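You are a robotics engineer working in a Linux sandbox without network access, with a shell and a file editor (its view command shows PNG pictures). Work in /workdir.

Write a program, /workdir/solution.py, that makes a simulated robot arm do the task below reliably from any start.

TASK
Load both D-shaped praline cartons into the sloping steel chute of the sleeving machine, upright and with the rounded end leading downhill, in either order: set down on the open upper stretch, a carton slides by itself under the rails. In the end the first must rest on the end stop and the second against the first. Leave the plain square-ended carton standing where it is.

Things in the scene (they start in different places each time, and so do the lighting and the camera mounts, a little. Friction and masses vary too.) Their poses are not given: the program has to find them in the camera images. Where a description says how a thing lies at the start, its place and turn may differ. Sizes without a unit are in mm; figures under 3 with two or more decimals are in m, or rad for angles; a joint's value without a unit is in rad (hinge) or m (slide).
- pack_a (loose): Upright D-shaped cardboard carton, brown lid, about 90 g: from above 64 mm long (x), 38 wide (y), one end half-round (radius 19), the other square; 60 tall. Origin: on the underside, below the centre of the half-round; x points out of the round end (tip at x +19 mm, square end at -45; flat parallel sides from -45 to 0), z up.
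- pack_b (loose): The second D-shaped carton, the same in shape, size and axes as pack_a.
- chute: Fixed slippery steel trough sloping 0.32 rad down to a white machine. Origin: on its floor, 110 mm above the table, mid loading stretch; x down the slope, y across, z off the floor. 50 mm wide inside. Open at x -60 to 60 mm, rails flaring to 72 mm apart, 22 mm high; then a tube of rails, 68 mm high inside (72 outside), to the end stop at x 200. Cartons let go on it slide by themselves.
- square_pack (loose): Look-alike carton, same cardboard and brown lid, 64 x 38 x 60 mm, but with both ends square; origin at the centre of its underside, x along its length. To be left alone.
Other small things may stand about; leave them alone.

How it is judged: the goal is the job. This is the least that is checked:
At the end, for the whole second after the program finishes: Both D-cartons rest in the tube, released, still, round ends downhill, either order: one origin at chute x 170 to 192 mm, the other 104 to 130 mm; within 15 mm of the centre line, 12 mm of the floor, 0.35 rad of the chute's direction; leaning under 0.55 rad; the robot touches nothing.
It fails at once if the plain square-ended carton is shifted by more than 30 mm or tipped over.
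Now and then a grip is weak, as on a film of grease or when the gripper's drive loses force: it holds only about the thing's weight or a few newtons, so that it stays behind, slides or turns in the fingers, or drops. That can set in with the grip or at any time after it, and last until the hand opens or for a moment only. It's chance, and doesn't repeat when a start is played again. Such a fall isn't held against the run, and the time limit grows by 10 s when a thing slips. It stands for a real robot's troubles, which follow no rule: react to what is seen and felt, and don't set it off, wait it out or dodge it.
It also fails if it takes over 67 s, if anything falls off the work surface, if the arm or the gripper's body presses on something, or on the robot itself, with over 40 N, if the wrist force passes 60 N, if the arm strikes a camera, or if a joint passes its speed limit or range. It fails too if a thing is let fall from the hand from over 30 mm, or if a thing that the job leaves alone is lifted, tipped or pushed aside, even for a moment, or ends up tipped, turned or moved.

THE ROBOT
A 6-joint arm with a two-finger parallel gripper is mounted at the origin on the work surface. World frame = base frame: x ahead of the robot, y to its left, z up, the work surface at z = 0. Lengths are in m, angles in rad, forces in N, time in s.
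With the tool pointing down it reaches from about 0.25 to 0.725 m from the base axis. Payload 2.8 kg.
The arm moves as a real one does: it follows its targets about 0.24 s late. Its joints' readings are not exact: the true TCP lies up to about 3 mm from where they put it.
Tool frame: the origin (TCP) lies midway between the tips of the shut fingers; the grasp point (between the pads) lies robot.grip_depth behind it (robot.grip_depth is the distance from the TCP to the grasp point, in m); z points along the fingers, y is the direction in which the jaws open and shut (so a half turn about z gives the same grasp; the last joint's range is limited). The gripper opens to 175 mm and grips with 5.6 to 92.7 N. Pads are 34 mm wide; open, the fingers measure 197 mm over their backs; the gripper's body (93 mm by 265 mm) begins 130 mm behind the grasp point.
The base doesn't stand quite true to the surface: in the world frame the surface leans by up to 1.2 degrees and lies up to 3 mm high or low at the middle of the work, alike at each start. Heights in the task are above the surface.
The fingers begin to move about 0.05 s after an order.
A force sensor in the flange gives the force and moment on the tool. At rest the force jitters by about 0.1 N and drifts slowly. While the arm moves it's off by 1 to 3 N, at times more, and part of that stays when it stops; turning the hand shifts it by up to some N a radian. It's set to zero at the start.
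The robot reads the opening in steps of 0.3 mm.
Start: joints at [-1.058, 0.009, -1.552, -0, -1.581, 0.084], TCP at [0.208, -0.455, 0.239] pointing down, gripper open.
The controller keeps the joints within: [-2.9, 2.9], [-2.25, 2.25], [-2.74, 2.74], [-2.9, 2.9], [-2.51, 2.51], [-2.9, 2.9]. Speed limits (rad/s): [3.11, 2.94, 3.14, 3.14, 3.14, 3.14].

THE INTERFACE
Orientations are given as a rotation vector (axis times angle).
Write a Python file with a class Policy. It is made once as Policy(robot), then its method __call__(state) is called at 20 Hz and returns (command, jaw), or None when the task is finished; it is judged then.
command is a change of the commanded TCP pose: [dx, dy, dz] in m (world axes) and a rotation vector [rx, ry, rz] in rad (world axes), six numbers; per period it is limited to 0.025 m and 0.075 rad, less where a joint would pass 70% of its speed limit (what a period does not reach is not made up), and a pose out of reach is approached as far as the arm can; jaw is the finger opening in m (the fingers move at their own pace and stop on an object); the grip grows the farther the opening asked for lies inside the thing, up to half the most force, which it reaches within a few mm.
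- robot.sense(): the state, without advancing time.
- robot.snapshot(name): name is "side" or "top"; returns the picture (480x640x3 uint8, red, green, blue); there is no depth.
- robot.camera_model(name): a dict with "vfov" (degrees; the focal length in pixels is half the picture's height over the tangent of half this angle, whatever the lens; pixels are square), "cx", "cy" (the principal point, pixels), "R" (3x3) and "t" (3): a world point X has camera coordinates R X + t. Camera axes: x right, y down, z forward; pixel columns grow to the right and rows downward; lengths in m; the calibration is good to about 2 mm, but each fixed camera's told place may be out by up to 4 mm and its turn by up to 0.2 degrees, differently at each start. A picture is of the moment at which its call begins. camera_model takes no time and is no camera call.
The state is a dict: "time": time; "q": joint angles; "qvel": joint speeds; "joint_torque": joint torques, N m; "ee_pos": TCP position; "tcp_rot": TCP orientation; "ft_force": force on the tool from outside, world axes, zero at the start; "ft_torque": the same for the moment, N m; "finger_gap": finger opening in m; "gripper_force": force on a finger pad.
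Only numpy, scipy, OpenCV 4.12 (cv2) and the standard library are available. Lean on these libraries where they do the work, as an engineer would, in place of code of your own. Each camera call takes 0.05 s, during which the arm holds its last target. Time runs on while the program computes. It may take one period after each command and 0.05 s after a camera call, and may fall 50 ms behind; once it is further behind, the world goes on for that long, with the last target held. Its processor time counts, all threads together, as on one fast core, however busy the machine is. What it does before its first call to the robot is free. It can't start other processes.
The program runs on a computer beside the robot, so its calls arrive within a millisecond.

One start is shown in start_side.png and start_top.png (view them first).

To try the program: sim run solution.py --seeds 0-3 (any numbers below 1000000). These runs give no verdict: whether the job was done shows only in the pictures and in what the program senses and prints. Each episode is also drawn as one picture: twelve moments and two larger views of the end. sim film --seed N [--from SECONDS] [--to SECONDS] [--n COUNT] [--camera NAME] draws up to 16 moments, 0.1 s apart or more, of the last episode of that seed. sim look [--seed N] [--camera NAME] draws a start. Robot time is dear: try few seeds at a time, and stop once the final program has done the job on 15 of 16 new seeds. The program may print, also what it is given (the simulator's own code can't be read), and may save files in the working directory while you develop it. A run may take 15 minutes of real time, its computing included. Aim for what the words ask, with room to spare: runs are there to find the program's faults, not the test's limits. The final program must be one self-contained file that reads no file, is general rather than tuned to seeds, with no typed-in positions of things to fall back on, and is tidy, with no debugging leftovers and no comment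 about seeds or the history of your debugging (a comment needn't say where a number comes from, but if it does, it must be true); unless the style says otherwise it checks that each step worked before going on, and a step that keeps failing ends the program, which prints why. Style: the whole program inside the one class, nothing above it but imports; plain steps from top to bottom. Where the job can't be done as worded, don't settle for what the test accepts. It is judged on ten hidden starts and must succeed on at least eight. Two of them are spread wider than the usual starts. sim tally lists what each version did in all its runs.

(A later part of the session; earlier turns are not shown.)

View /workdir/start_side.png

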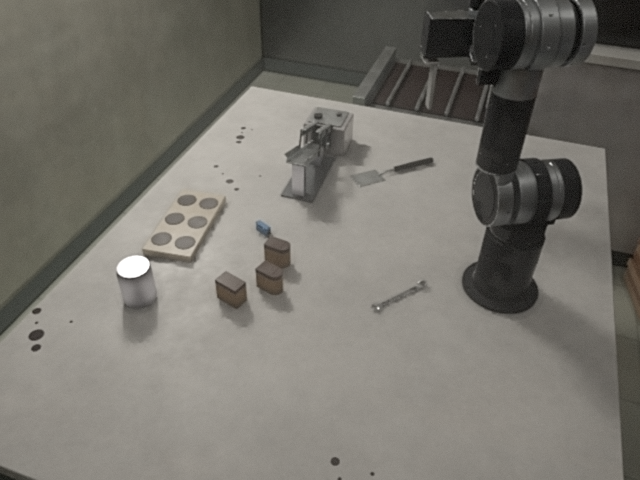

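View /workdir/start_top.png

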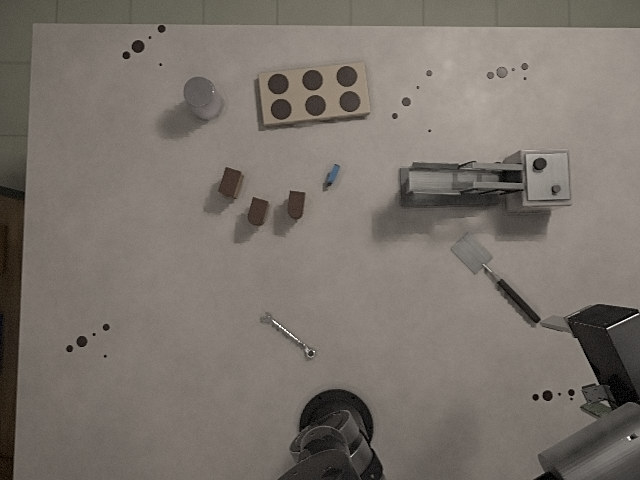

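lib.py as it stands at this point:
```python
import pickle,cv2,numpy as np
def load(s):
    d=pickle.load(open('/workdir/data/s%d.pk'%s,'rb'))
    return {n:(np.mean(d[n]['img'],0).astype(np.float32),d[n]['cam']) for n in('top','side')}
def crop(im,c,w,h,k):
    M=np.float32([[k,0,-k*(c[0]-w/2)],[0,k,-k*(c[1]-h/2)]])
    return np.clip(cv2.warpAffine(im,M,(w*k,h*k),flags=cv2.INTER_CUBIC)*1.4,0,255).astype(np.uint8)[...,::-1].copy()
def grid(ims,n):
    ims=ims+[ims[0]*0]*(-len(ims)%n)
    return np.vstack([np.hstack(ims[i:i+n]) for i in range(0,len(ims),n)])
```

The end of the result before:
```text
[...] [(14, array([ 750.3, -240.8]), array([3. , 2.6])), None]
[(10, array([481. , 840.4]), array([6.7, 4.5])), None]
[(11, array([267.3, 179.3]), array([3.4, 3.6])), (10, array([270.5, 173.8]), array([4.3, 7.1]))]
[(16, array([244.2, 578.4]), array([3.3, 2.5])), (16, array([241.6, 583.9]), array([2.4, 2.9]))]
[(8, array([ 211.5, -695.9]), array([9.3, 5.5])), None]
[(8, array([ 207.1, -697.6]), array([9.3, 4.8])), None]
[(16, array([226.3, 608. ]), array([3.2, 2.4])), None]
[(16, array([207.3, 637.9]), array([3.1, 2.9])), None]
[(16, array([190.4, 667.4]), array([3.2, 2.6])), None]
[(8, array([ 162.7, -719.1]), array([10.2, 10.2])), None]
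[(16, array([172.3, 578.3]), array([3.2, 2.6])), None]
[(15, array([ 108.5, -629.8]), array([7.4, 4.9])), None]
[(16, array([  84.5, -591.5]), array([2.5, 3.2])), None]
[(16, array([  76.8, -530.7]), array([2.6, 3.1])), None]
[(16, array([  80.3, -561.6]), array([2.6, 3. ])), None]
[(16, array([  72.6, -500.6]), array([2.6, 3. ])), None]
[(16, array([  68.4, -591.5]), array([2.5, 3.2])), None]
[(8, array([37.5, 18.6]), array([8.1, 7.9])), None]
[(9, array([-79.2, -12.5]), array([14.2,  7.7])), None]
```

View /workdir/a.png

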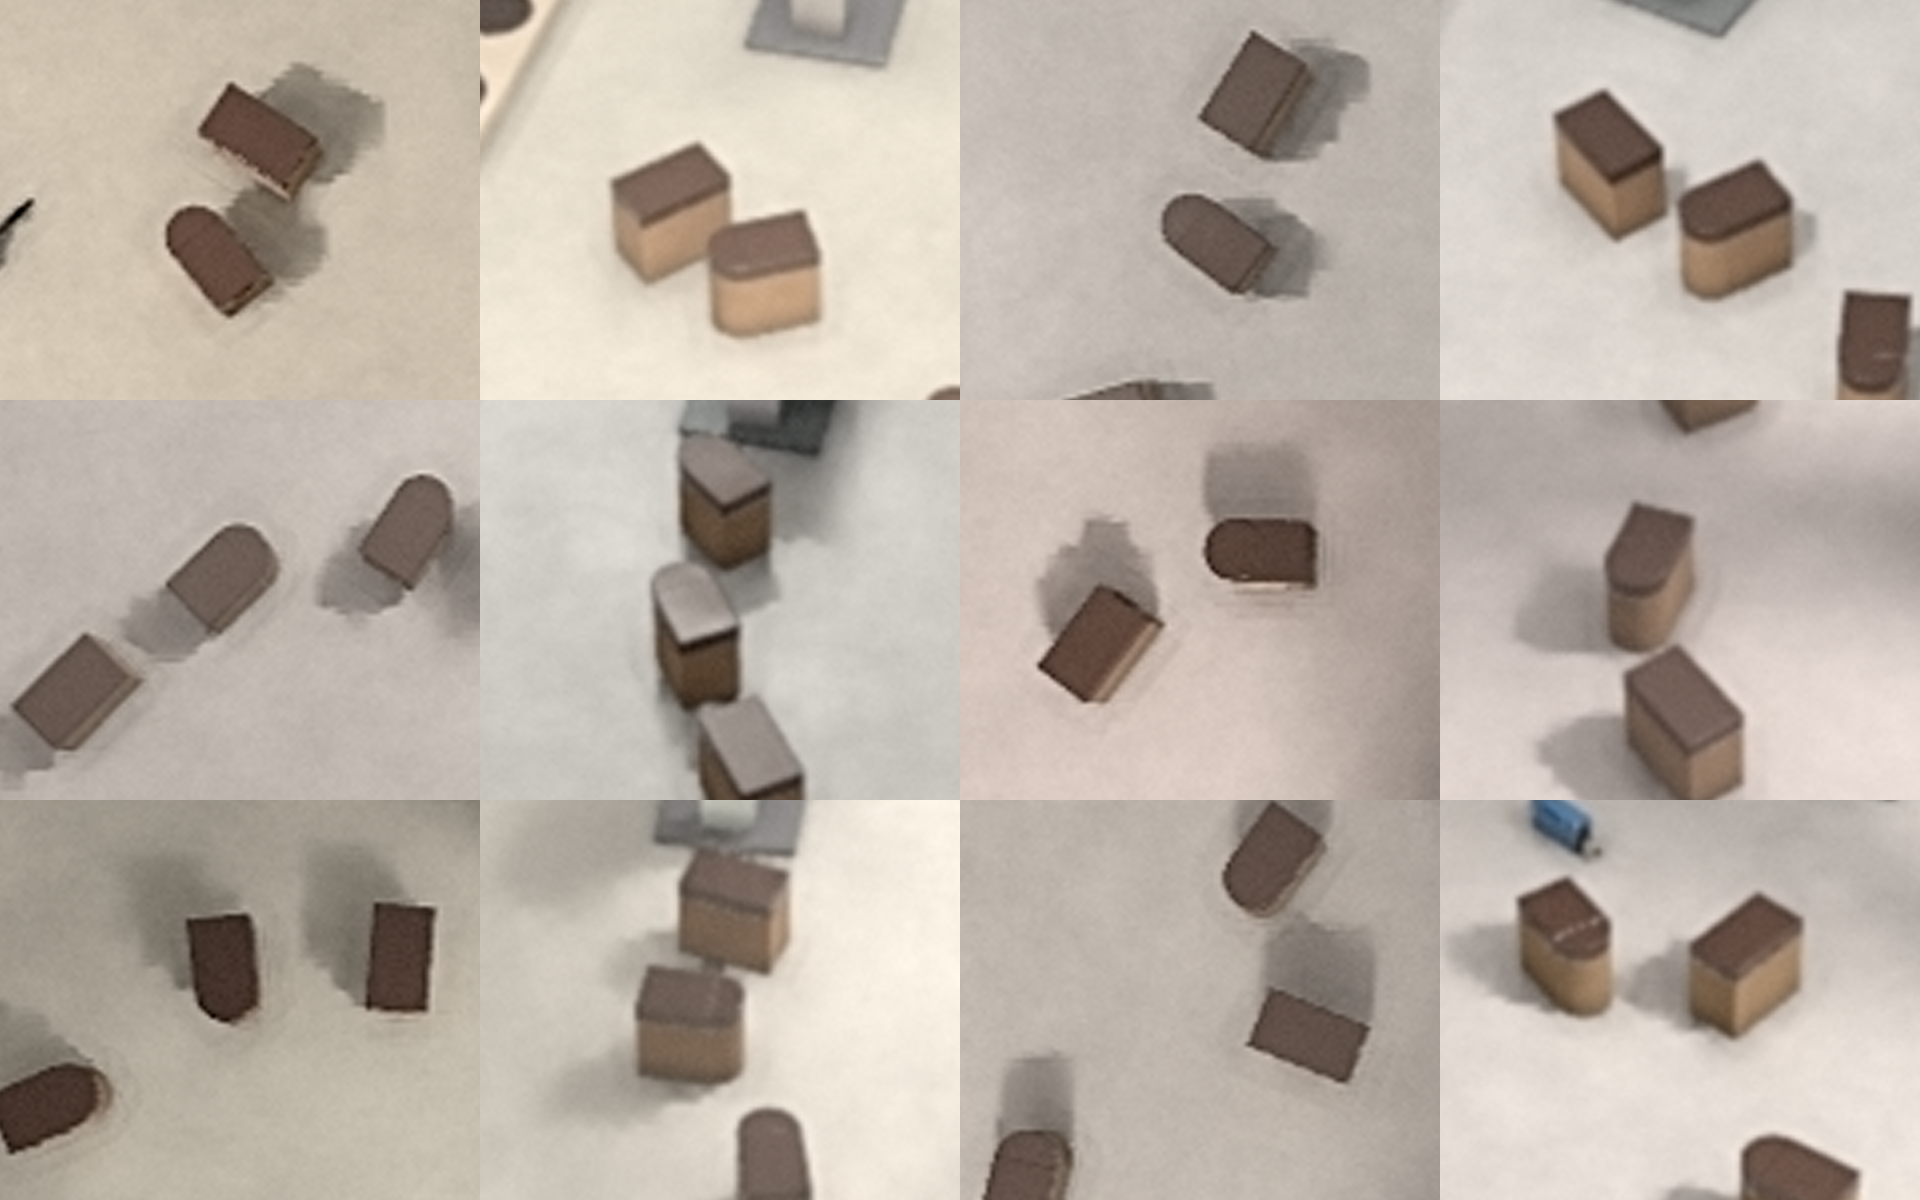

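```bash
cd /workdir; cat >> lib.py <<'E'
def K(c):
    f=240/np.tan(np.radians(c['vfov']/2));return np.array([[f,0,c['cx']],[0,f,c['cy']],[0,0,1]])
def PM(c): return K(c)@np.c_[c['R'],c['t']]
def proj(c,X):
    P=PM(c);h=X@P[:,:3].T+P[:,3];return h[...,:2]/h[...,2:]
def back(c,uv,z=0):
    uv=np.atleast_2d(uv);r=np.c_[uv,np.ones(len(uv))]@np.linalg.inv(K(c)).T@c['R'];o=-c['R'].T@c['t'];return o+r*((z-o[2])/r[:,2:])
np.set_printoptions(precision=1,suppress=True,linewidth=170)
E
python3 - <<'E'
from lib import *
d=load(0)
pts={'lid1':((637,110),(265,160)),'lid2':((850,93),(315,68)),'lid3':((875,317),(520,95)),'lid4':((665,338),(475,197)),'b1':((60,410),(312,688)),'b2':((545,362),(443,392)),'b3':((40,218),(105,652)),'f1':((78,182),(133,388)),'f2':((85,338),(285,420)),'k1':((713,152),(325,122)),'k2':((803,272),(455,105)),'r1':((380,165),(228,222)),'r2':((388,292),(355,238)),'fl1':((68,212),(143,440)),'fl2':((78,325),(265,455)),'box':((650,368),(497,212)),'boxb':((587,400),(490,372))}
X={}
for k,(a,b) in pts.items():
    a=np.array(a)/.9874/5+[340,130];b=np.array(b)/6+[257,115]
    h=cv2.triangulatePoints(PM(d['top'][1]),PM(d['side'][1]),a[:,None],b[:,None])[:,0];X[k]=h[:3]/h[3]
u=X['b2']-X['b1'];yaw=np.arctan2(u[1],u[0]);R=np.array([[np.cos(yaw),np.sin(yaw),0],[-np.sin(yaw),np.cos(yaw),0],[0,0,1]])
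o=(X['fl1']+X['fl2'])/2+R[0]*.057;o[2]=0;print(o*1e3,yaw)
for k in X:print(k,R@(X[k]-o)*1e3)
E
```

```text
[ 604.  -103.8    0. ] -1.476755137166725
lid1 [224.   52.9  99.7]
lid2 [328.8  53.9  96.2]
lid3 [323.8 -57.6 100.8]
lid4 [224.  -57.2  96.8]
b1 [-57.  -50.9  -3.5]
b2 [196.9 -50.9  -4.7]
b3 [-56.3  49.9  -4.9]
f1 [-52.8  34.4 143.8]
f2 [-57.6 -37.  143.6]
k1 [253.9  28.5 109. ]
k2 [288.4 -32.1 109.9]
r1 [ 85.   29.9 148.3]
r2 [ 80.7 -31.4 153.1]
fl1 [-56.3  27.8 119.4]
fl2 [-57.7 -27.8 123.4]
box [215.4 -70.6  95.3]
boxb [214.4 -72.2   0.3]
```

```bash
cd /workdir; cat > ba.py <<'E'
from lib import *
from scipy import ndimage as ni, optimize as op
import time
S,C=np.sin(.32),np.cos(.32)
def sl(x,y,z):return (x*C+z*S,y,110-x*S+z*C)
p0=dict(b0=-57,b1=197,bw=50,bh=3,l0=224,l1=326,lw=55,lh=102,kx=254,ky=29,kh=113,kr=15,fw=37,fz=22,f0=-60,f1=60,ri=13,ro=29,r0=60,py=31,p1=62,p2=128,p3=195,flw=27,fl0=-60)
def model(p):
    g=type('o',(),p);L=[]
    for s in(1,-1):
        L+=[((g.b0,s*g.bw,g.bh),(g.b1,s*g.bw,g.bh)),((g.l0,s*g.lw,g.lh),(g.l1,s*g.lw,g.lh)),(sl(g.f0,s*g.fw,g.fz),sl(g.f1,s*g.fw,g.fz)),
            (sl(g.r0,s*g.ri,72),sl(200,s*g.ri,72)),(sl(g.r0,s*g.ro,72),sl(200,s*g.ro,72))]
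    L+=[((x,-g.bw,g.bh),(x,g.bw,g.bh)) for x in(g.b0,g.b1)]+[((x,-g.lw,g.lh),(x,g.lw,g.lh)) for x in(g.l0,g.l1)]+[(sl(g.fl0,-25,0),sl(g.fl0,25,0))]
    a=np.linspace(0,2*np.pi,13);r=np.c_[g.kx+g.kr*np.cos(a),g.ky+g.kr*np.sin(a),a*0+g.kh]
    P=[];T=[]
    for A,B in L:
        A,B=np.array(A,float),np.array(B,float);n=16;t=(np.arange(n)+.5)/n;P.append(A+t[:,None]*(B-A));T.append(np.tile((B-A)/np.linalg.norm(B-A),(n,1)))
    P.append(r[:-1]);T.append(np.c_[-np.sin(a),np.cos(a),a*0][:-1])
    return np.vstack(P)/1e3,np.vstack(T)
def field(im,s):
    g=cv2.GaussianBlur(np.log(im.mean(2)+10),(0,0),s);return [cv2.Sobel(g,-1,1,0)/8*s,cv2.Sobel(g,-1,0,1)/8*s]
def place(P,T,q):
    q=np.atleast_2d(q);c,s=np.cos(q[:,2:3]),np.sin(q[:,2:3])
    rot=lambda V:np.stack([c*V[:,0]-s*V[:,1],s*V[:,0]+c*V[:,1],V[:,2]+0*c],-1)
    return rot(P)+np.c_[q[:,:2],q[:,0]*0+Z][:,None],rot(T)
Z=-.003
def score(F,cam,M,q):
    P,T=place(*M,q);u=proj(cam,P);t=proj(cam,P+T*1e-3)-u;t/=np.linalg.norm(t,axis=-1,keepdims=True)
    gx,gy=[ni.map_coordinates(f,[u[...,1],u[...,0]],order=1) for f in F]
    return (np.log1p(abs(gx*t[...,1]-gy*t[...,0])/.03)-np.log1p(abs(gx*t[...,0]+gy*t[...,1])/.03)*.5).mean(-1)
def refine(fun,q,st):
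    r=op.minimize(lambda v:-fun(q+v*st)[0],np.zeros(len(q)),method='Nelder-Mead',options=dict(initial_simplex=np.r_[np.zeros((1,len(q))),np.eye(len(q))],xatol=.02,fatol=1e-4));return q+r.x*st,-r.fun
def find(d,p):
    M=model(p);im,cam=d['top'];g=np.log(im.mean(2)+10);D=ni.gaussian_laplace(g,4.5)
    pk=np.argwhere((D==ni.maximum_filter(D,9)));X=back(cam,pk[:,::-1],p['kh']/1e3);v=D[tuple(pk.T)]
    ok=(X[:,0]>.15)&(np.hypot(X[:,0],X[:,1])<1.05);X=X[ok][np.argsort(-v[ok])[:30]]
    a=np.radians(np.arange(0,360,2));o=np.c_[np.cos(a)*p['kx']-np.sin(a)*p['ky'],np.sin(a)*p['kx']+np.cos(a)*p['ky']]/1e3
    Q=np.vstack([np.c_[x[:2]-o,a] for x in X]);F={n:field(d[n][0],1.5) for n in d}
    f=lambda q:sum(score(F[n],d[n][1],M,q) for n in d)
    s=f(Q);i=np.argmax(s);far=np.linalg.norm(Q[:,:2]-Q[i,:2],axis=1)>.04
    q,_=refine(f,Q[i],np.array([.003,.003,.01]));return q,s[i],s[far].max(),i//180
if __name__=='__main__':
    D=[load(s) for s in range(16)];p=dict(p0);F=[{n:field(d[n][0],.9) for n in d} for d in D];Q=[]
    for d in D:
        t=time.time();r=find(d,p);print(r[0]*1e3,r[1:],time.time()-t);Q.append({n:r[0] for n in d})
    for it in range(4):
        M=model(p)
        for d,f,q in zip(D,F,Q):
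            for n in d:q[n],_=refine(lambda v:score(f[n],d[n][1],M,v),q[n],np.array([.003,.003,.01]))
        def tot(p):
            M=model(p);return np.mean([score(f[n],d[n][1],M,q[n]) for d,f,q in zip(D,F,Q) for n in d])
        for k in p:
            if k in('py','p1','p2','p3','flw','f1','f0','r0','fl0','fz'):continue
            c=p[k]+np.arange(-3,3.1,.5);p[k]=float(c[np.argmax([tot({**p,k:v}) for v in c])])
        print(tot(p),p)
    for q in Q:print(q['top']*1e3,(q['side']-q['top'])*1e3)
    print(np.mean([(q['side']-q['top'])*1e3 for q in Q],0),np.std([(q['side']-q['top'])*1e3 for q in Q],0))
    pickle.dump((p,Q),open('ba.pk','wb'));ims=[]
    for s in(0,3,5,6,12,13,14,15):
        for n in('top','side'):
            P,_=place(*model(p),Q[s][n]);u=proj(D[s][n][1],P[0]);c=(u.max(0)+u.min(0))/2;w=190 if n=='top' else 100;im=crop(D[s][n][0],c,w,120,3)
            for x in (u-c+[w/2,60])*3:cv2.circle(im,tuple(np.round(x).astype(int)),1,(0,0,255),-1)
            ims.append(im)
    cv2.imwrite('a.png',grid([np.hstack(ims[i:i+2]) for i in range(0,16,2)],2))
E
python3 ba.py
```

View /workdir/a.png

```text
[ 603.1 -100.3 4803.5] (np.float64(2.0595966187782775), np.float64(1.1419117857294285), np.int64(9)) 0.5393233299255371
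[ 658.8 -210.4 4986.2] (np.float64(2.2816381470290157), np.float64(1.1805657101507898), np.int64(15)) 0.42400693893432617
[ 634.  -169.4 4887.6] (np.float64(2.442282112264836), np.float64(1.2558154237985493), np.int64(12)) 0.42053961753845215
[ 578.3 -199.3 4762.1] (np.float64(2.2014246266303887), np.float64(1.458347497849656), np.int64(17)) 0.42809367179870605
[ 649.2 -136.6 4630. ] (np.float64(2.1138201389465023), np.float64(1.247931628508287), np.int64(15)) 0.4252188205718994
[ 678.6  -27.6 4589.9] (np.float64(2.5828358337571493), np.float64(1.4627853015441583), np.int64(12)) 0.39930295944213867
[ 477.2 -173.9 4644.8] (np.float64(1.9761035628047043), np.float64(1.1221599158985165), np.int64(15)) 0.40666818618774414
[ 672.1 -184.7 4873.8] (np.float64(2.2680467310867654), np.float64(1.423052211971683), np.int64(25)) 0.404710054397583
[ 530.8  -80.  4915.6] (np.float64(1.895726988570431), np.float64(1.0928520630881062), np.int64(20)) 0.3985269069671631
[ 605.9  -47.8 4880.3] (np.float64(1.8521380549674804), np.float64(1.077644306670028), np.int64(5)) 0.4024503231048584
[ 556.6 -116.9 4502. ] (np.float64(1.944744368522188), np.float64(1.1289064462672496), np.int64(7)) 0.398547887802124
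[ 621.7 -223.  4955.7] (np.float64(1.9031501180713601), np.float64(1.2028154568431386), np.int64(7)) 0.406466007232666
[ 587.4   -3.  4957.4] (np.float64(2.2048537125945527), np.float64(1.1687025355750738), np.int64(9)) 0.4131200313568115
[ 613.6    1.  4569.7] (np.float64(2.110586781356509), np.float64(1.2618137541029935), np.int64(5)) 0.4056260585784912
[ 511.5 -226.3 4938.7] (np.float64(2.3201078571060907), np.float64(1.3635306986307092), np.int64(7)) 0.4061243534088135
[ 571.2  -25.7 4885.1] (np.float64(2.4595517336717485), np.float64(1.2959684986725661), np.int64(2)) 0.41665124893188477
1.1063832607524051 {'b0': -58.0, 'b1': 200.0, 'bw': 51.0, 'bh': 2.5, 'l0': 224.0, 'l1': 329.0, 'lw': 55.5, 'lh': 103.5, 'kx': 255.0, 'ky': 29.5, 'kh': 113.5, 'kr': 16.0, 'fw': 36.5, 'fz': 22, 'f0': -60, 'f1': 60, 'ri': 15.0, 'ro': 29.0, 'r0': 60, 'py': 31, 'p1': 62, 'p2': 128, 'p3': 195, 'flw': 27, 'fl0': -60}
1.1204702637339943 {'b0': -57.5, 'b1': 200.5, 'bw': 51.0, 'bh': 2.0, 'l0': 224.0, 'l1': 329.0, 'lw': 56.0, 'lh': 104.0, 'kx': 255.0, 'ky': 29.5, 'kh': 113.5, 'kr': 16.0, 'fw': 36.5, 'fz': 22, 'f0': -60, 'f1': 60, 'ri': 15.0, 'ro': 29.0, 'r0': 60, 'py': 31, 'p1': 62, 'p2': 128, 'p3': 195, 'flw': 27, 'fl0': -60}
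1.1270262396980912 {'b0': -57.5, 'b1': 202.5, 'bw': 51.0, 'bh': 2.0, 'l0': 227.0, 'l1': 328.5, 'lw': 56.0, 'lh': 105.5, 'kx': 255.0, 'ky': 30.0, 'kh': 113.5, 'kr': 16.0, 'fw': 36.5, 'fz': 22, 'f0': -60, 'f1': 60, 'ri': 15.0, 'ro': 29.0, 'r0': 60, 'py': 31, 'p1': 62, 'p2': 128, 'p3': 195, 'flw': 27, 'fl0': -60}
1.1359293609089796 {'b0': -57.0, 'b1': 202.5, 'bw': 51.0, 'bh': 2.0, 'l0': 227.5, 'l1': 327.5, 'lw': 56.0, 'lh': 105.5, 'kx': 255.0, 'ky': 30.0, 'kh': 113.5, 'kr': 16.0, 'fw': 36.5, 'fz': 22, 'f0': -60, 'f1': 60, 'ri': 15.0, 'ro': 29.0, 'r0': 60, 'py': 31, 'p1': 62, 'p2': 128, 'p3': 195, 'flw': 27, 'fl0': -60}
[ 604.9 -100.8 4801.6] [-6.   3.8  1. ]
[ 659.9 -207.2 4982.1] [  0.  -10.2   4.7]
[ 633.4 -169.5 4882.8] [ 5.5  4.3 -1.3]
[ 578.  -196.1 4761. ] [ 1.3 -7.7  6. ]
[ 648.5 -136.8 4622.1] [3.5 7.3 9.1]
[ 677.9  -24.3 4586.6] [ 4.5 -0.9  3.3]
[ 476.9 -170.9 4632.6] [ 2.6 -2.1  4.6]
[ 673.1 -183.1 4857.2] [ 4.3 -1.4 12.9]
[ 532.2  -78.  4907.5] [  0.8  -6.9 -14.8]
[ 607.1  -54.8 4881. ] [-5.8 11.5 10.7]
[ 556.9 -115.8 4501.3] [-1.2  2.4  2.7]
[ 618.7 -221.5 4955.7] [ 6.8 -3.1 11.9]
[ 585.9   -3.9 4955.9] [ 4.3 -1.6  4.2]
[ 616.1    3.7 4562.4] [-5.5 -3.3  9.3]
[ 509.7 -225.6 4946.3] [ 6.4 -6.2 -9.8]
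[ 572.2  -25.3 4881.7] [-3.7  0.8  9.2]
[ 1.1 -0.8  4. ] [4.3 5.6 7.3]
```

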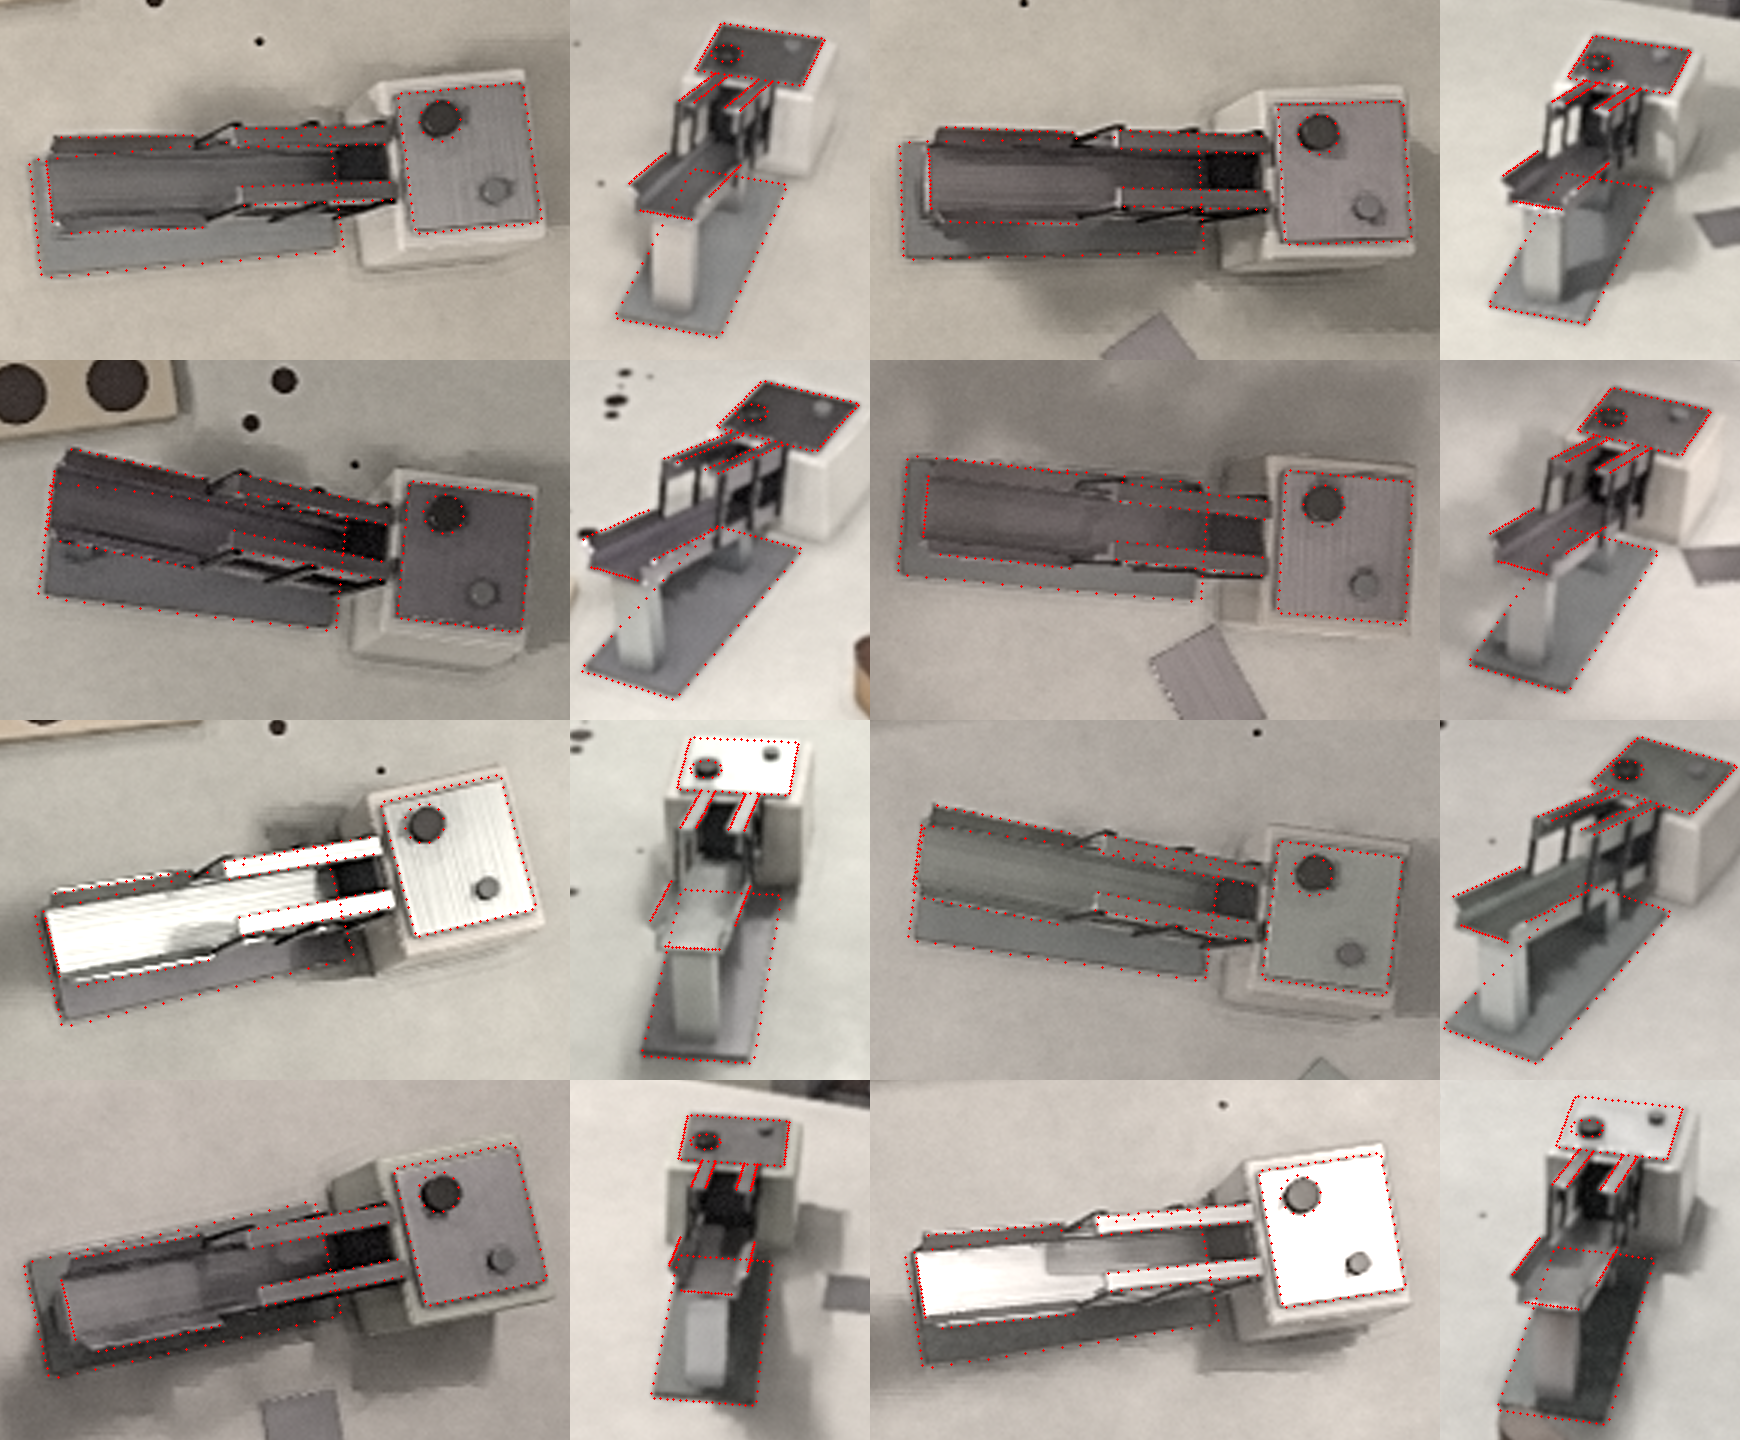

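```bash
cd /workdir; cat > mv.py <<'E'
import numpy as np, pickle
from scipy.spatial.transform import Rotation as Ro
class Policy:
    def __init__(s, robot):
        s.r=robot; s.g=s.run(); s.log=[]; s.im=[]
    def __call__(s, st):
        s.st=st; s.log.append(st)
        return next(s.g,None)
    def go(s,p,yaw,tilt=(0,0,0),jaw=.06,snap=False):
        R=Ro.from_rotvec(tilt)*Ro.from_euler('z',yaw)*Ro.from_euler('x',np.pi)
        d=np.array(p)-s.p; w=(R*s.R.inv()).as_rotvec(); n=int(max(np.linalg.norm(d)/.012,np.linalg.norm(w)/.05)*1.57)+2
        for u in np.diff(.5-.5*np.cos(np.linspace(0,np.pi,n+1))):
            yield np.r_[d*u,w*u],jaw
        for i in range(14):
            yield np.zeros(6),jaw
            if i in(2,4,6,8,13):print(np.round((s.st['ee_pos']-p)*1e3,1),end=' ')
        print(s.st['time'],np.round(s.st['q'],2),np.round(s.st['ft_force'],2),s.st['finger_gap'])
        s.p=np.array(p);s.R=R
        if snap:s.im.append((s.st,{n:(s.r.snapshot(n),s.r.camera_model(n)) for n in('top','side')}))
    def run(s):
        s.p=s.st['ee_pos'];s.R=Ro.from_rotvec(s.st['tcp_rot'])
        yield from s.go([.45,-.2,.28],-1.2)
        yield from s.go([.40,.3,.12],-1.57,snap=True)
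        yield from s.go([.40,.3,.12],0,snap=True)
        yield from s.go([.45,.3,.15],0,(0,.7,0),snap=True)
        yield from s.go([.45,.3,.15],0,(0,-.7,0),snap=True)
        yield from s.go([.45,.2,.25],-1.57,(0,.6,0),snap=True)
        yield from s.go([.6,-.1,.22],-1.57,(.32,0,0),snap=True)
        yield from s.go([.68,-.2,.22],-1.57,(.32,0,0),snap=True)
        yield from s.go([.76,-.2,.22],-1.57,(.32,0,0))
        pickle.dump((s.log,s.im),open('/workdir/mv.pk','wb'))
E
sim run mv.py --seeds 0; python3 - <<'E'
from lib import *
L,I=pickle.load(open('mv.pk','rb'))
cv2.imwrite('b.png',grid([crop(d[n][0].astype('f'),proj(d[n][1],st['ee_pos'])+[0,-30],160,160,3) for st,d in I[:6] for n in('side','top')],4))
ims=[]
for s in(4,13,15,8):
  for n in('top','side'):
    im=load(s)[n][0];bg=cv2.resize(cv2.medianBlur(cv2.resize(im,None,fx=.25,fy=.25,interpolation=cv2.INTER_AREA).astype(np.uint8),31),(640,480)).astype('f')
    l=np.log(im+5)-np.log(bg+5)
    c=(330,210) if n=='top' else (280,260)
    for f in(l[...,0]-l[...,1],l[...,1]-l[...,2]):
        ims.append(crop(np.dstack([f*400+40]*3),c,240,200,2))
cv2.imwrite('a.png',grid(ims,4))
E
```

View /workdir/a.png

View /workdir/b.png

```text
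seed 0: ran (27.1 s)
  peaks (forces smoothed over 0.04 s; joint_speed as a share of its limit): {'wrist_N': 1.6, 'joint_speed': 0.49}
  printed:
    [-2.7 -2.6 -0.3] [-1.4 -1.3 -0. ] [-0.7 -0.7  0.1] [-0.4 -0.4  0.2] [-0.1 -0.2  0.3] 3.1 [-0.33 -0.01 -1.48 -0.   -1.66  0.87] [ 0.43 -0.   -0.27] 0.05985
    [ 0.2 -2.9  1.1] [ 0.2 -1.6  0.7] [ 0.2 -0.9  0.6] [ 0.2 -0.6  0.5] [ 0.1 -0.2  0.4] 7.3 [ 0.73  0.05 -1.76 -0.   -1.34  2.3 ] [ 3.06 -1.36 -0.06] 0.05985
    [0.3 0.1 0.3] [0.2 0.2 0.3] [0.2 0.1 0.3] [0.2 0.1 0.3] [0.2 0.1 0.3] 10.65 [ 0.73  0.05 -1.75 -0.   -1.34  0.73] [-8.06 -3.41  0.22] 0.05985
    [-1.   1.6 -3.9] [-0.4  1.1 -2.8] [-0.4  0.8 -1. ] [-0.2  0.6  0.3] [-0.1  0.1  0.6] 12.6 [ 0.45  0.91 -0.71  0.34 -2.14  0.54] [-6.89 -2.92  4.32] 0.05985
    [ 0.1 -2.7 -0.4] [ 0.3 -1.8  0.1] [ 0.4 -1.1  0.2] [ 0.3 -0.7  0.3] [ 0.1 -0.2  0.3] 15.65 [ 1.09 -0.34 -2.31 -0.77 -0.96  1.48] [-5.78 -3.98 -4.39] 0.05985
    [ 0.   0.6 -0.5] [-0.1  0.4 -0. ] [-0.1  0.3  0.3] [-0.1  0.2  0.3] [-0.1  0.   0.3] 19.6 [ 0.34  0.65 -0.86  0.23 -2.19  1.99] [ 2.11 -0.76 -2.84] 0.060165
    [-2.2  3.2  0.4] [-1.1  1.8  0.3] [-0.5  1.1  0.4] [-0.2  0.7  0.4] [-0.   0.2  0.3] 22.7 [-0.3   0.43 -1.12  0.31 -1.69  1.29] [ 2.94 -0.8   1.91] 0.05985
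    [-2.8  5.  -1.5] [-0.8  1.8 -1.7] [-0.3  0.8 -0.6] [-0.   0.5  0.5] [0.1 0.1 0.7] 24.4 [-0.4   0.86 -0.5   0.31 -1.89  1.26] [ 3.19 -1.37  1.86] 0.05985
    [-32.8   3.3  -8.1] [-30.6   5.   -7.8] [-29.3   6.4  -7.1] [-28.6   7.4  -6.9] [-28.1   8.4  -7.5] 25.8 [-0.36  1.2   0.03  0.34 -2.05  1.36] [ 2.56 -1.71  2.3 ] 0.05985
seed 0 drawn, picture: /workdir/pics/film_19_0.png
1 run
```

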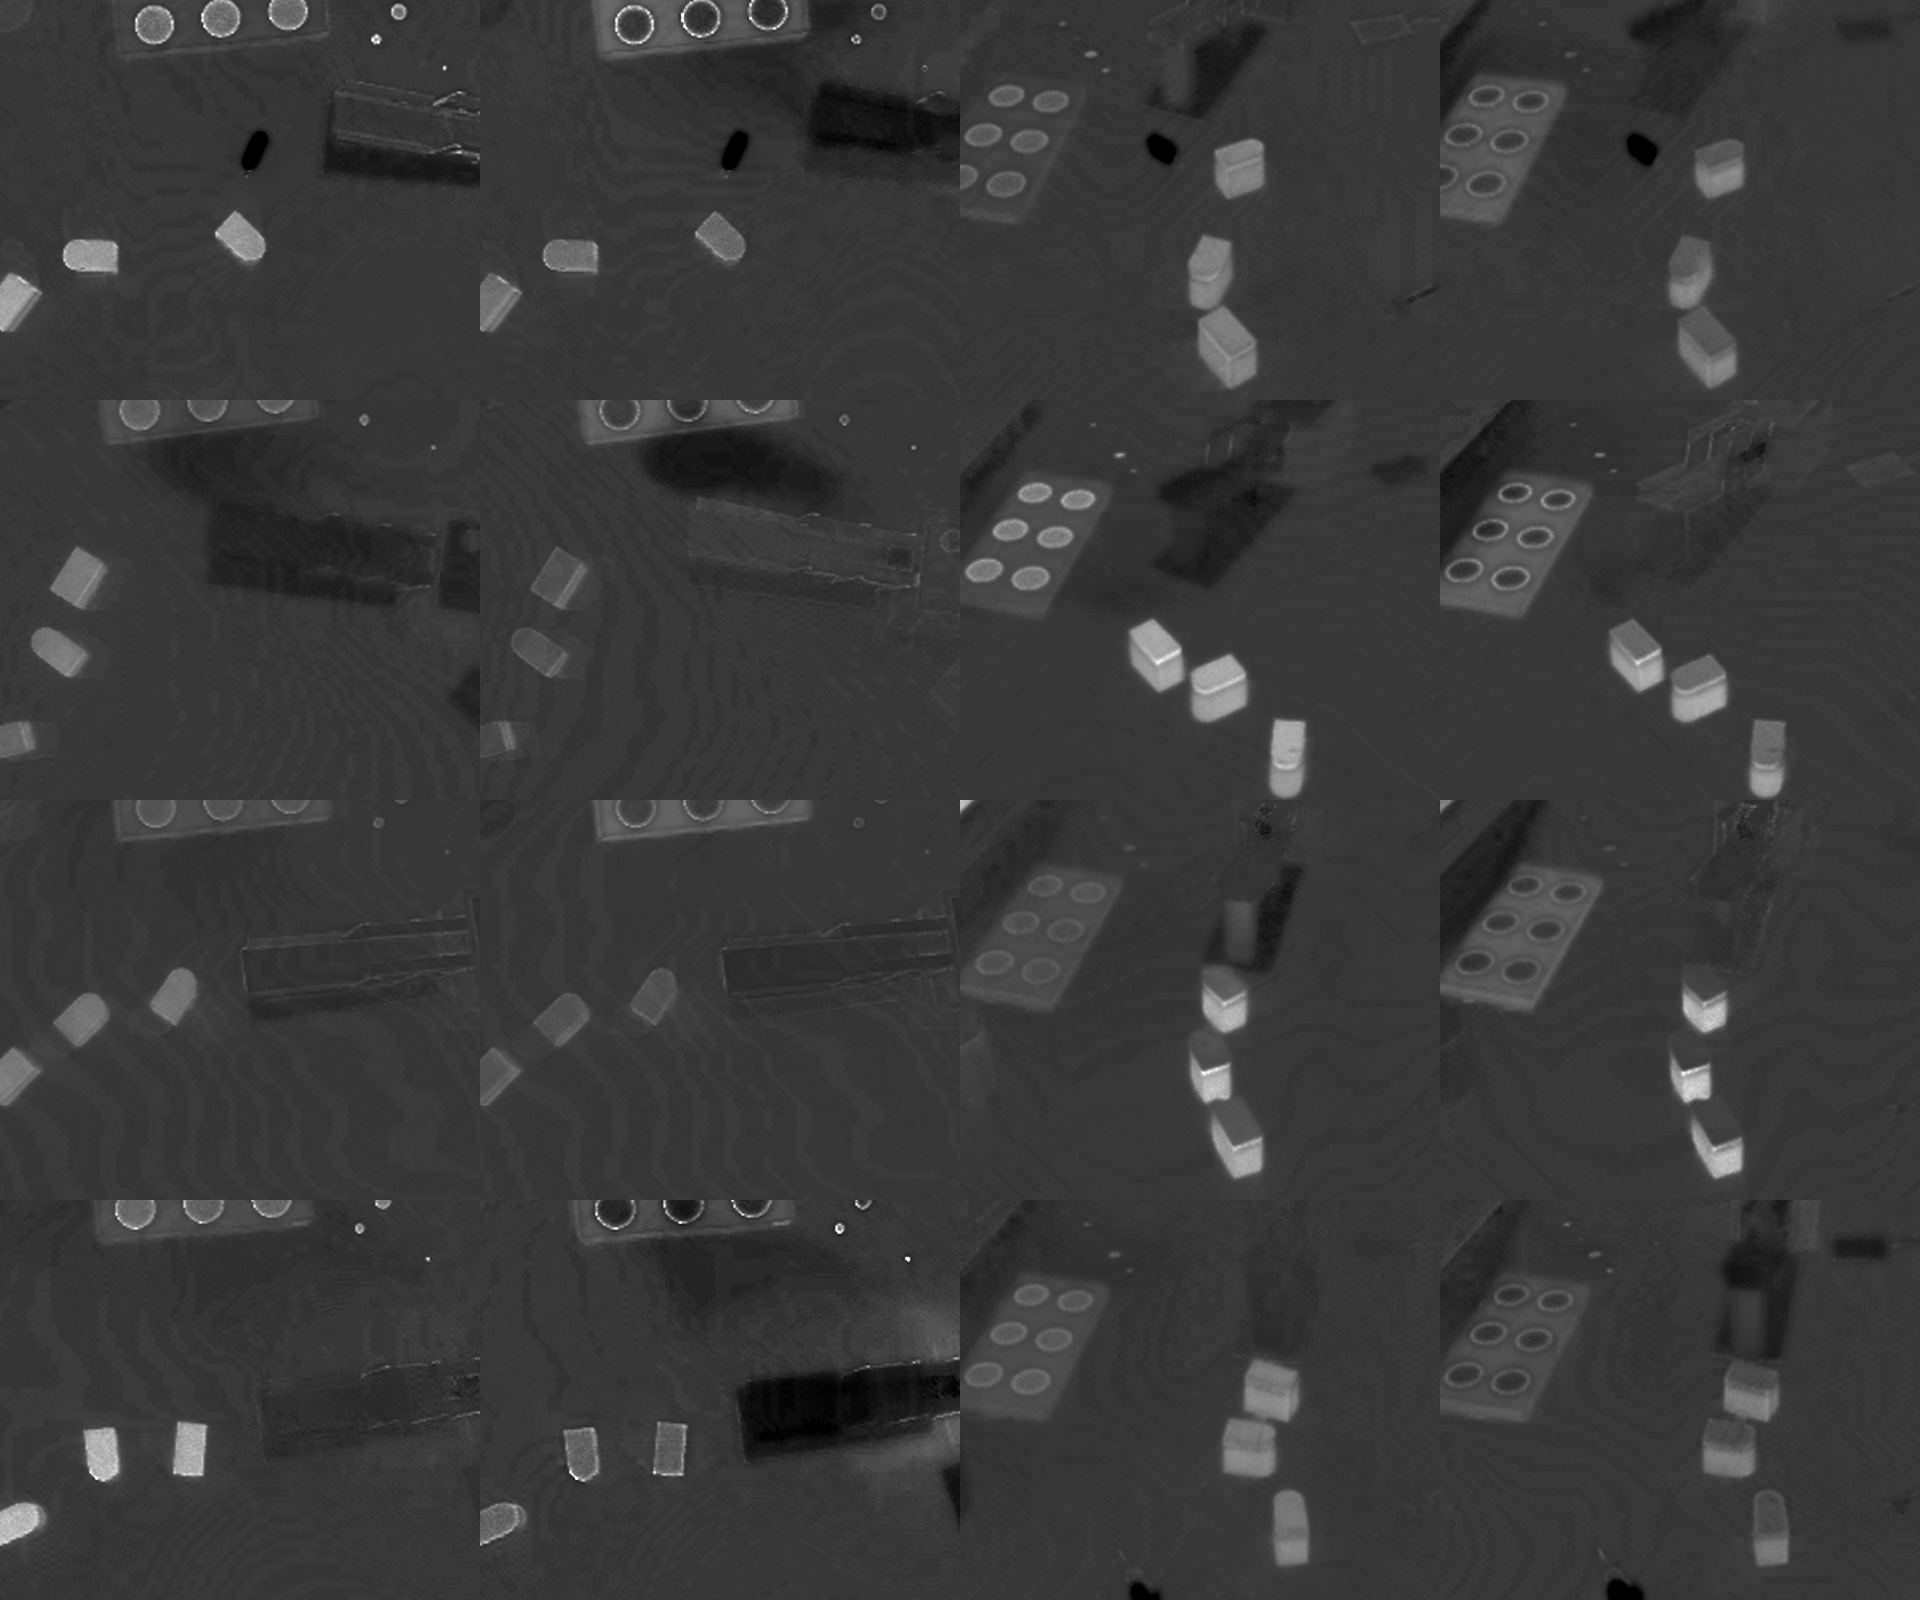

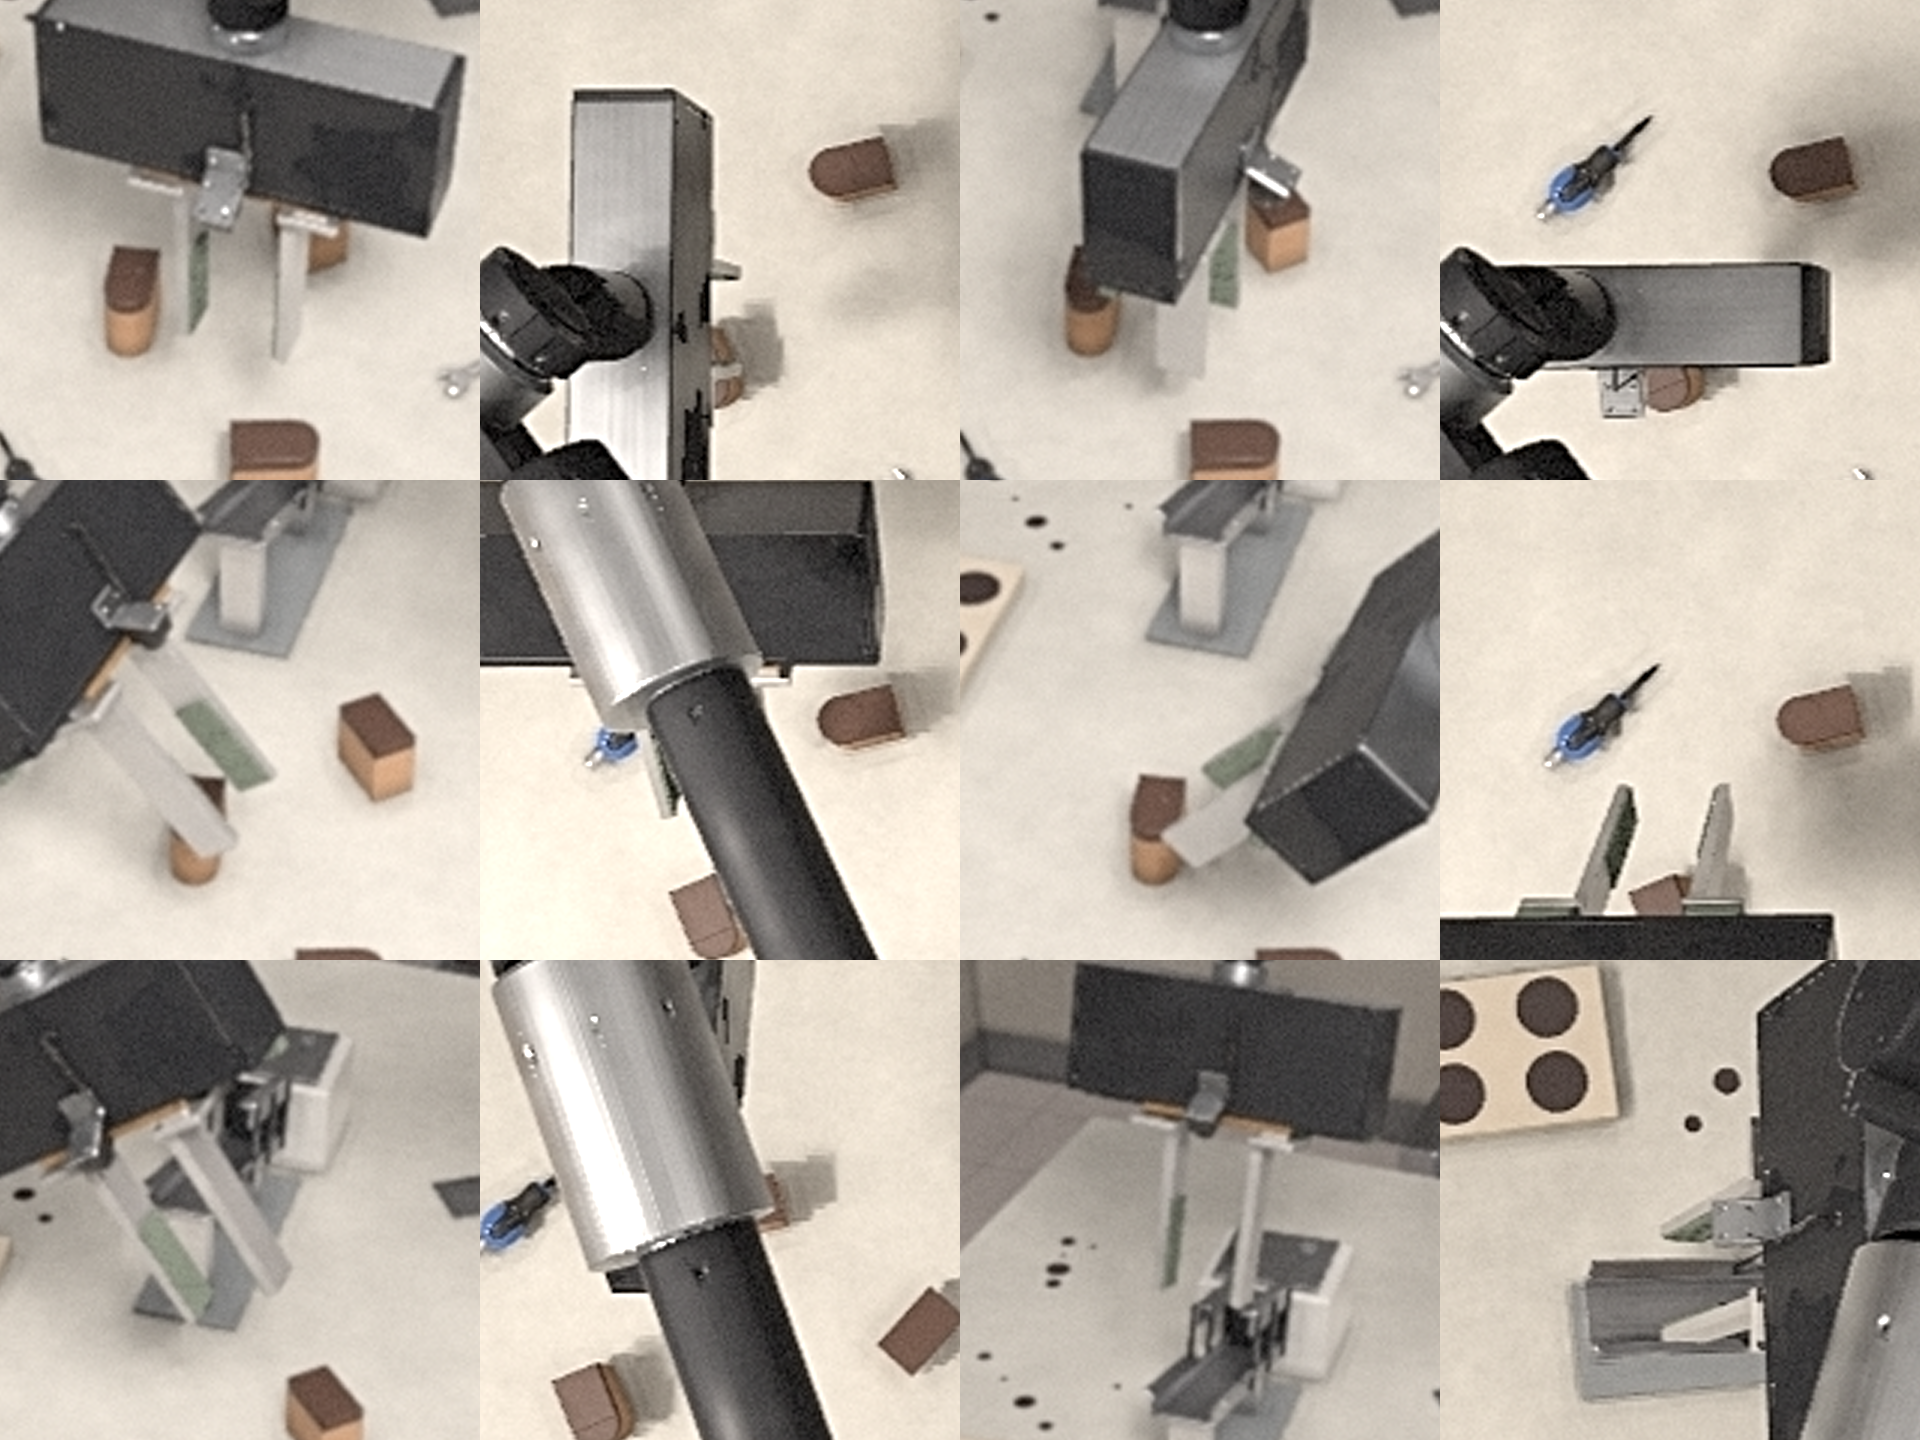

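```bash
cd /workdir; python3 - <<'E'
from lib import *
from scipy.spatial.transform import Rotation as Ro
from scipy.optimize import least_squares
np.set_printoptions(precision=4)
L,I=pickle.load(open('mv.pk','rb'))
q=np.array([s['q'] for s in L]);P=np.array([s['ee_pos'] for s in L]);R=Ro.from_rotvec([s['tcp_rot'] for s in L])
import itertools
best=[]
for sg in itertools.product((1,-1),repeat=5):
  for f in(0,np.pi):
    Rs=[Ro.from_euler('z',q[:,0])]
    for i,a in enumerate('yyzyz'):Rs.append(Rs[-1]*Ro.from_euler(a,sg[i]*q[:,i+1]))
    best.append(((Rs[-1]*Ro.from_euler('z',f)*R.inv()).magnitude().mean(),sg,f,Rs))
best.sort(key=lambda b:b[0]);print([b[:3] for b in best[:2]]);Rs=best[0][3]
A=np.concatenate([np.tile(np.eye(3)[:,2:],(len(q),1,1))]+[Rs[i].as_matrix()[:,:,j:j+1] for i,j in[(0,0),(0,1),(1,0),(1,2),(2,0),(2,2),(3,1),(5,2)]],2).reshape(-1,9)
x=np.linalg.lstsq(A,P.ravel(),rcond=None)[0];print(x,abs(A@x-P.ravel()).max())
print([ (s['time'],s['finger_gap']) for s in L[:30:2]])
F=np.array([s['ft_force'] for s in L]);print(F[55:150:3].round(2))
E
```

```text
[(np.float64(4.101652380504893e-16), (1, -1, 1, -1, 1), 3.141592653589793), (np.float64(0.34688333937582067), (-1, 1, -1, 1, 1), 3.141592653589793)]
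[ 0.289  -0.      0.0087 -0.      0.3514 -0.      0.4953 -0.0504  0.4069] 9.43689570931383e-16
[(0.0, 0.174825), (0.1, 0.16947), (0.2, 0.14742), (0.3, 0.122535), (0.4, 0.097335), (0.5, 0.072135), (0.6, 0.061425), (0.7, 0.060165), (0.8, 0.060165), (0.9, 0.05985), (1.0, 0.05985), (1.1, 0.05985), (1.2, 0.05985), (1.3, 0.05985), (1.4, 0.05985)]
[[ 0.02 -0.1  -0.44]
 [ 0.45 -0.47 -0.19]
 [ 0.39 -0.35 -0.29]
 [ 0.19 -0.48 -0.27]
 [ 0.07 -0.83  0.09]
 [ 0.83 -0.23 -0.46]
 [ 0.12 -0.73 -0.33]
 [ 0.88 -1.14  0.49]
 [ 0.66 -0.32 -0.34]
 [ 1.05 -1.43  0.12]
 [ 1.13 -1.57  0.73]
 [ 0.07 -0.3   0.23]
 [ 2.17  0.39 -0.77]
 [ 0.95 -1.83  0.47]
 [ 1.8  -1.89 -0.63]
 [ 2.54 -1.55  0.16]
 [-0.36 -1.55 -1.24]
 [ 2.97 -1.41 -0.63]
 [ 1.73 -0.94  0.48]
 [ 2.22 -0.73  0.74]
 [ 2.78 -1.76  0.32]
 [ 2.57 -2.53  0.95]
 [ 2.77 -1.13  0.2 ]
 [ 2.81 -1.25  0.4 ]
 [ 2.67 -1.29  0.69]
 [ 2.24 -1.27 -0.26]
 [ 3.39 -1.31 -0.36]
 [ 2.76 -1.35  0.  ]
 [ 2.83 -1.29  0.25]
 [ 2.93 -1.2   0.02]
 [ 2.85 -1.44 -0.23]
 [ 3.13 -1.72  0.04]]
```

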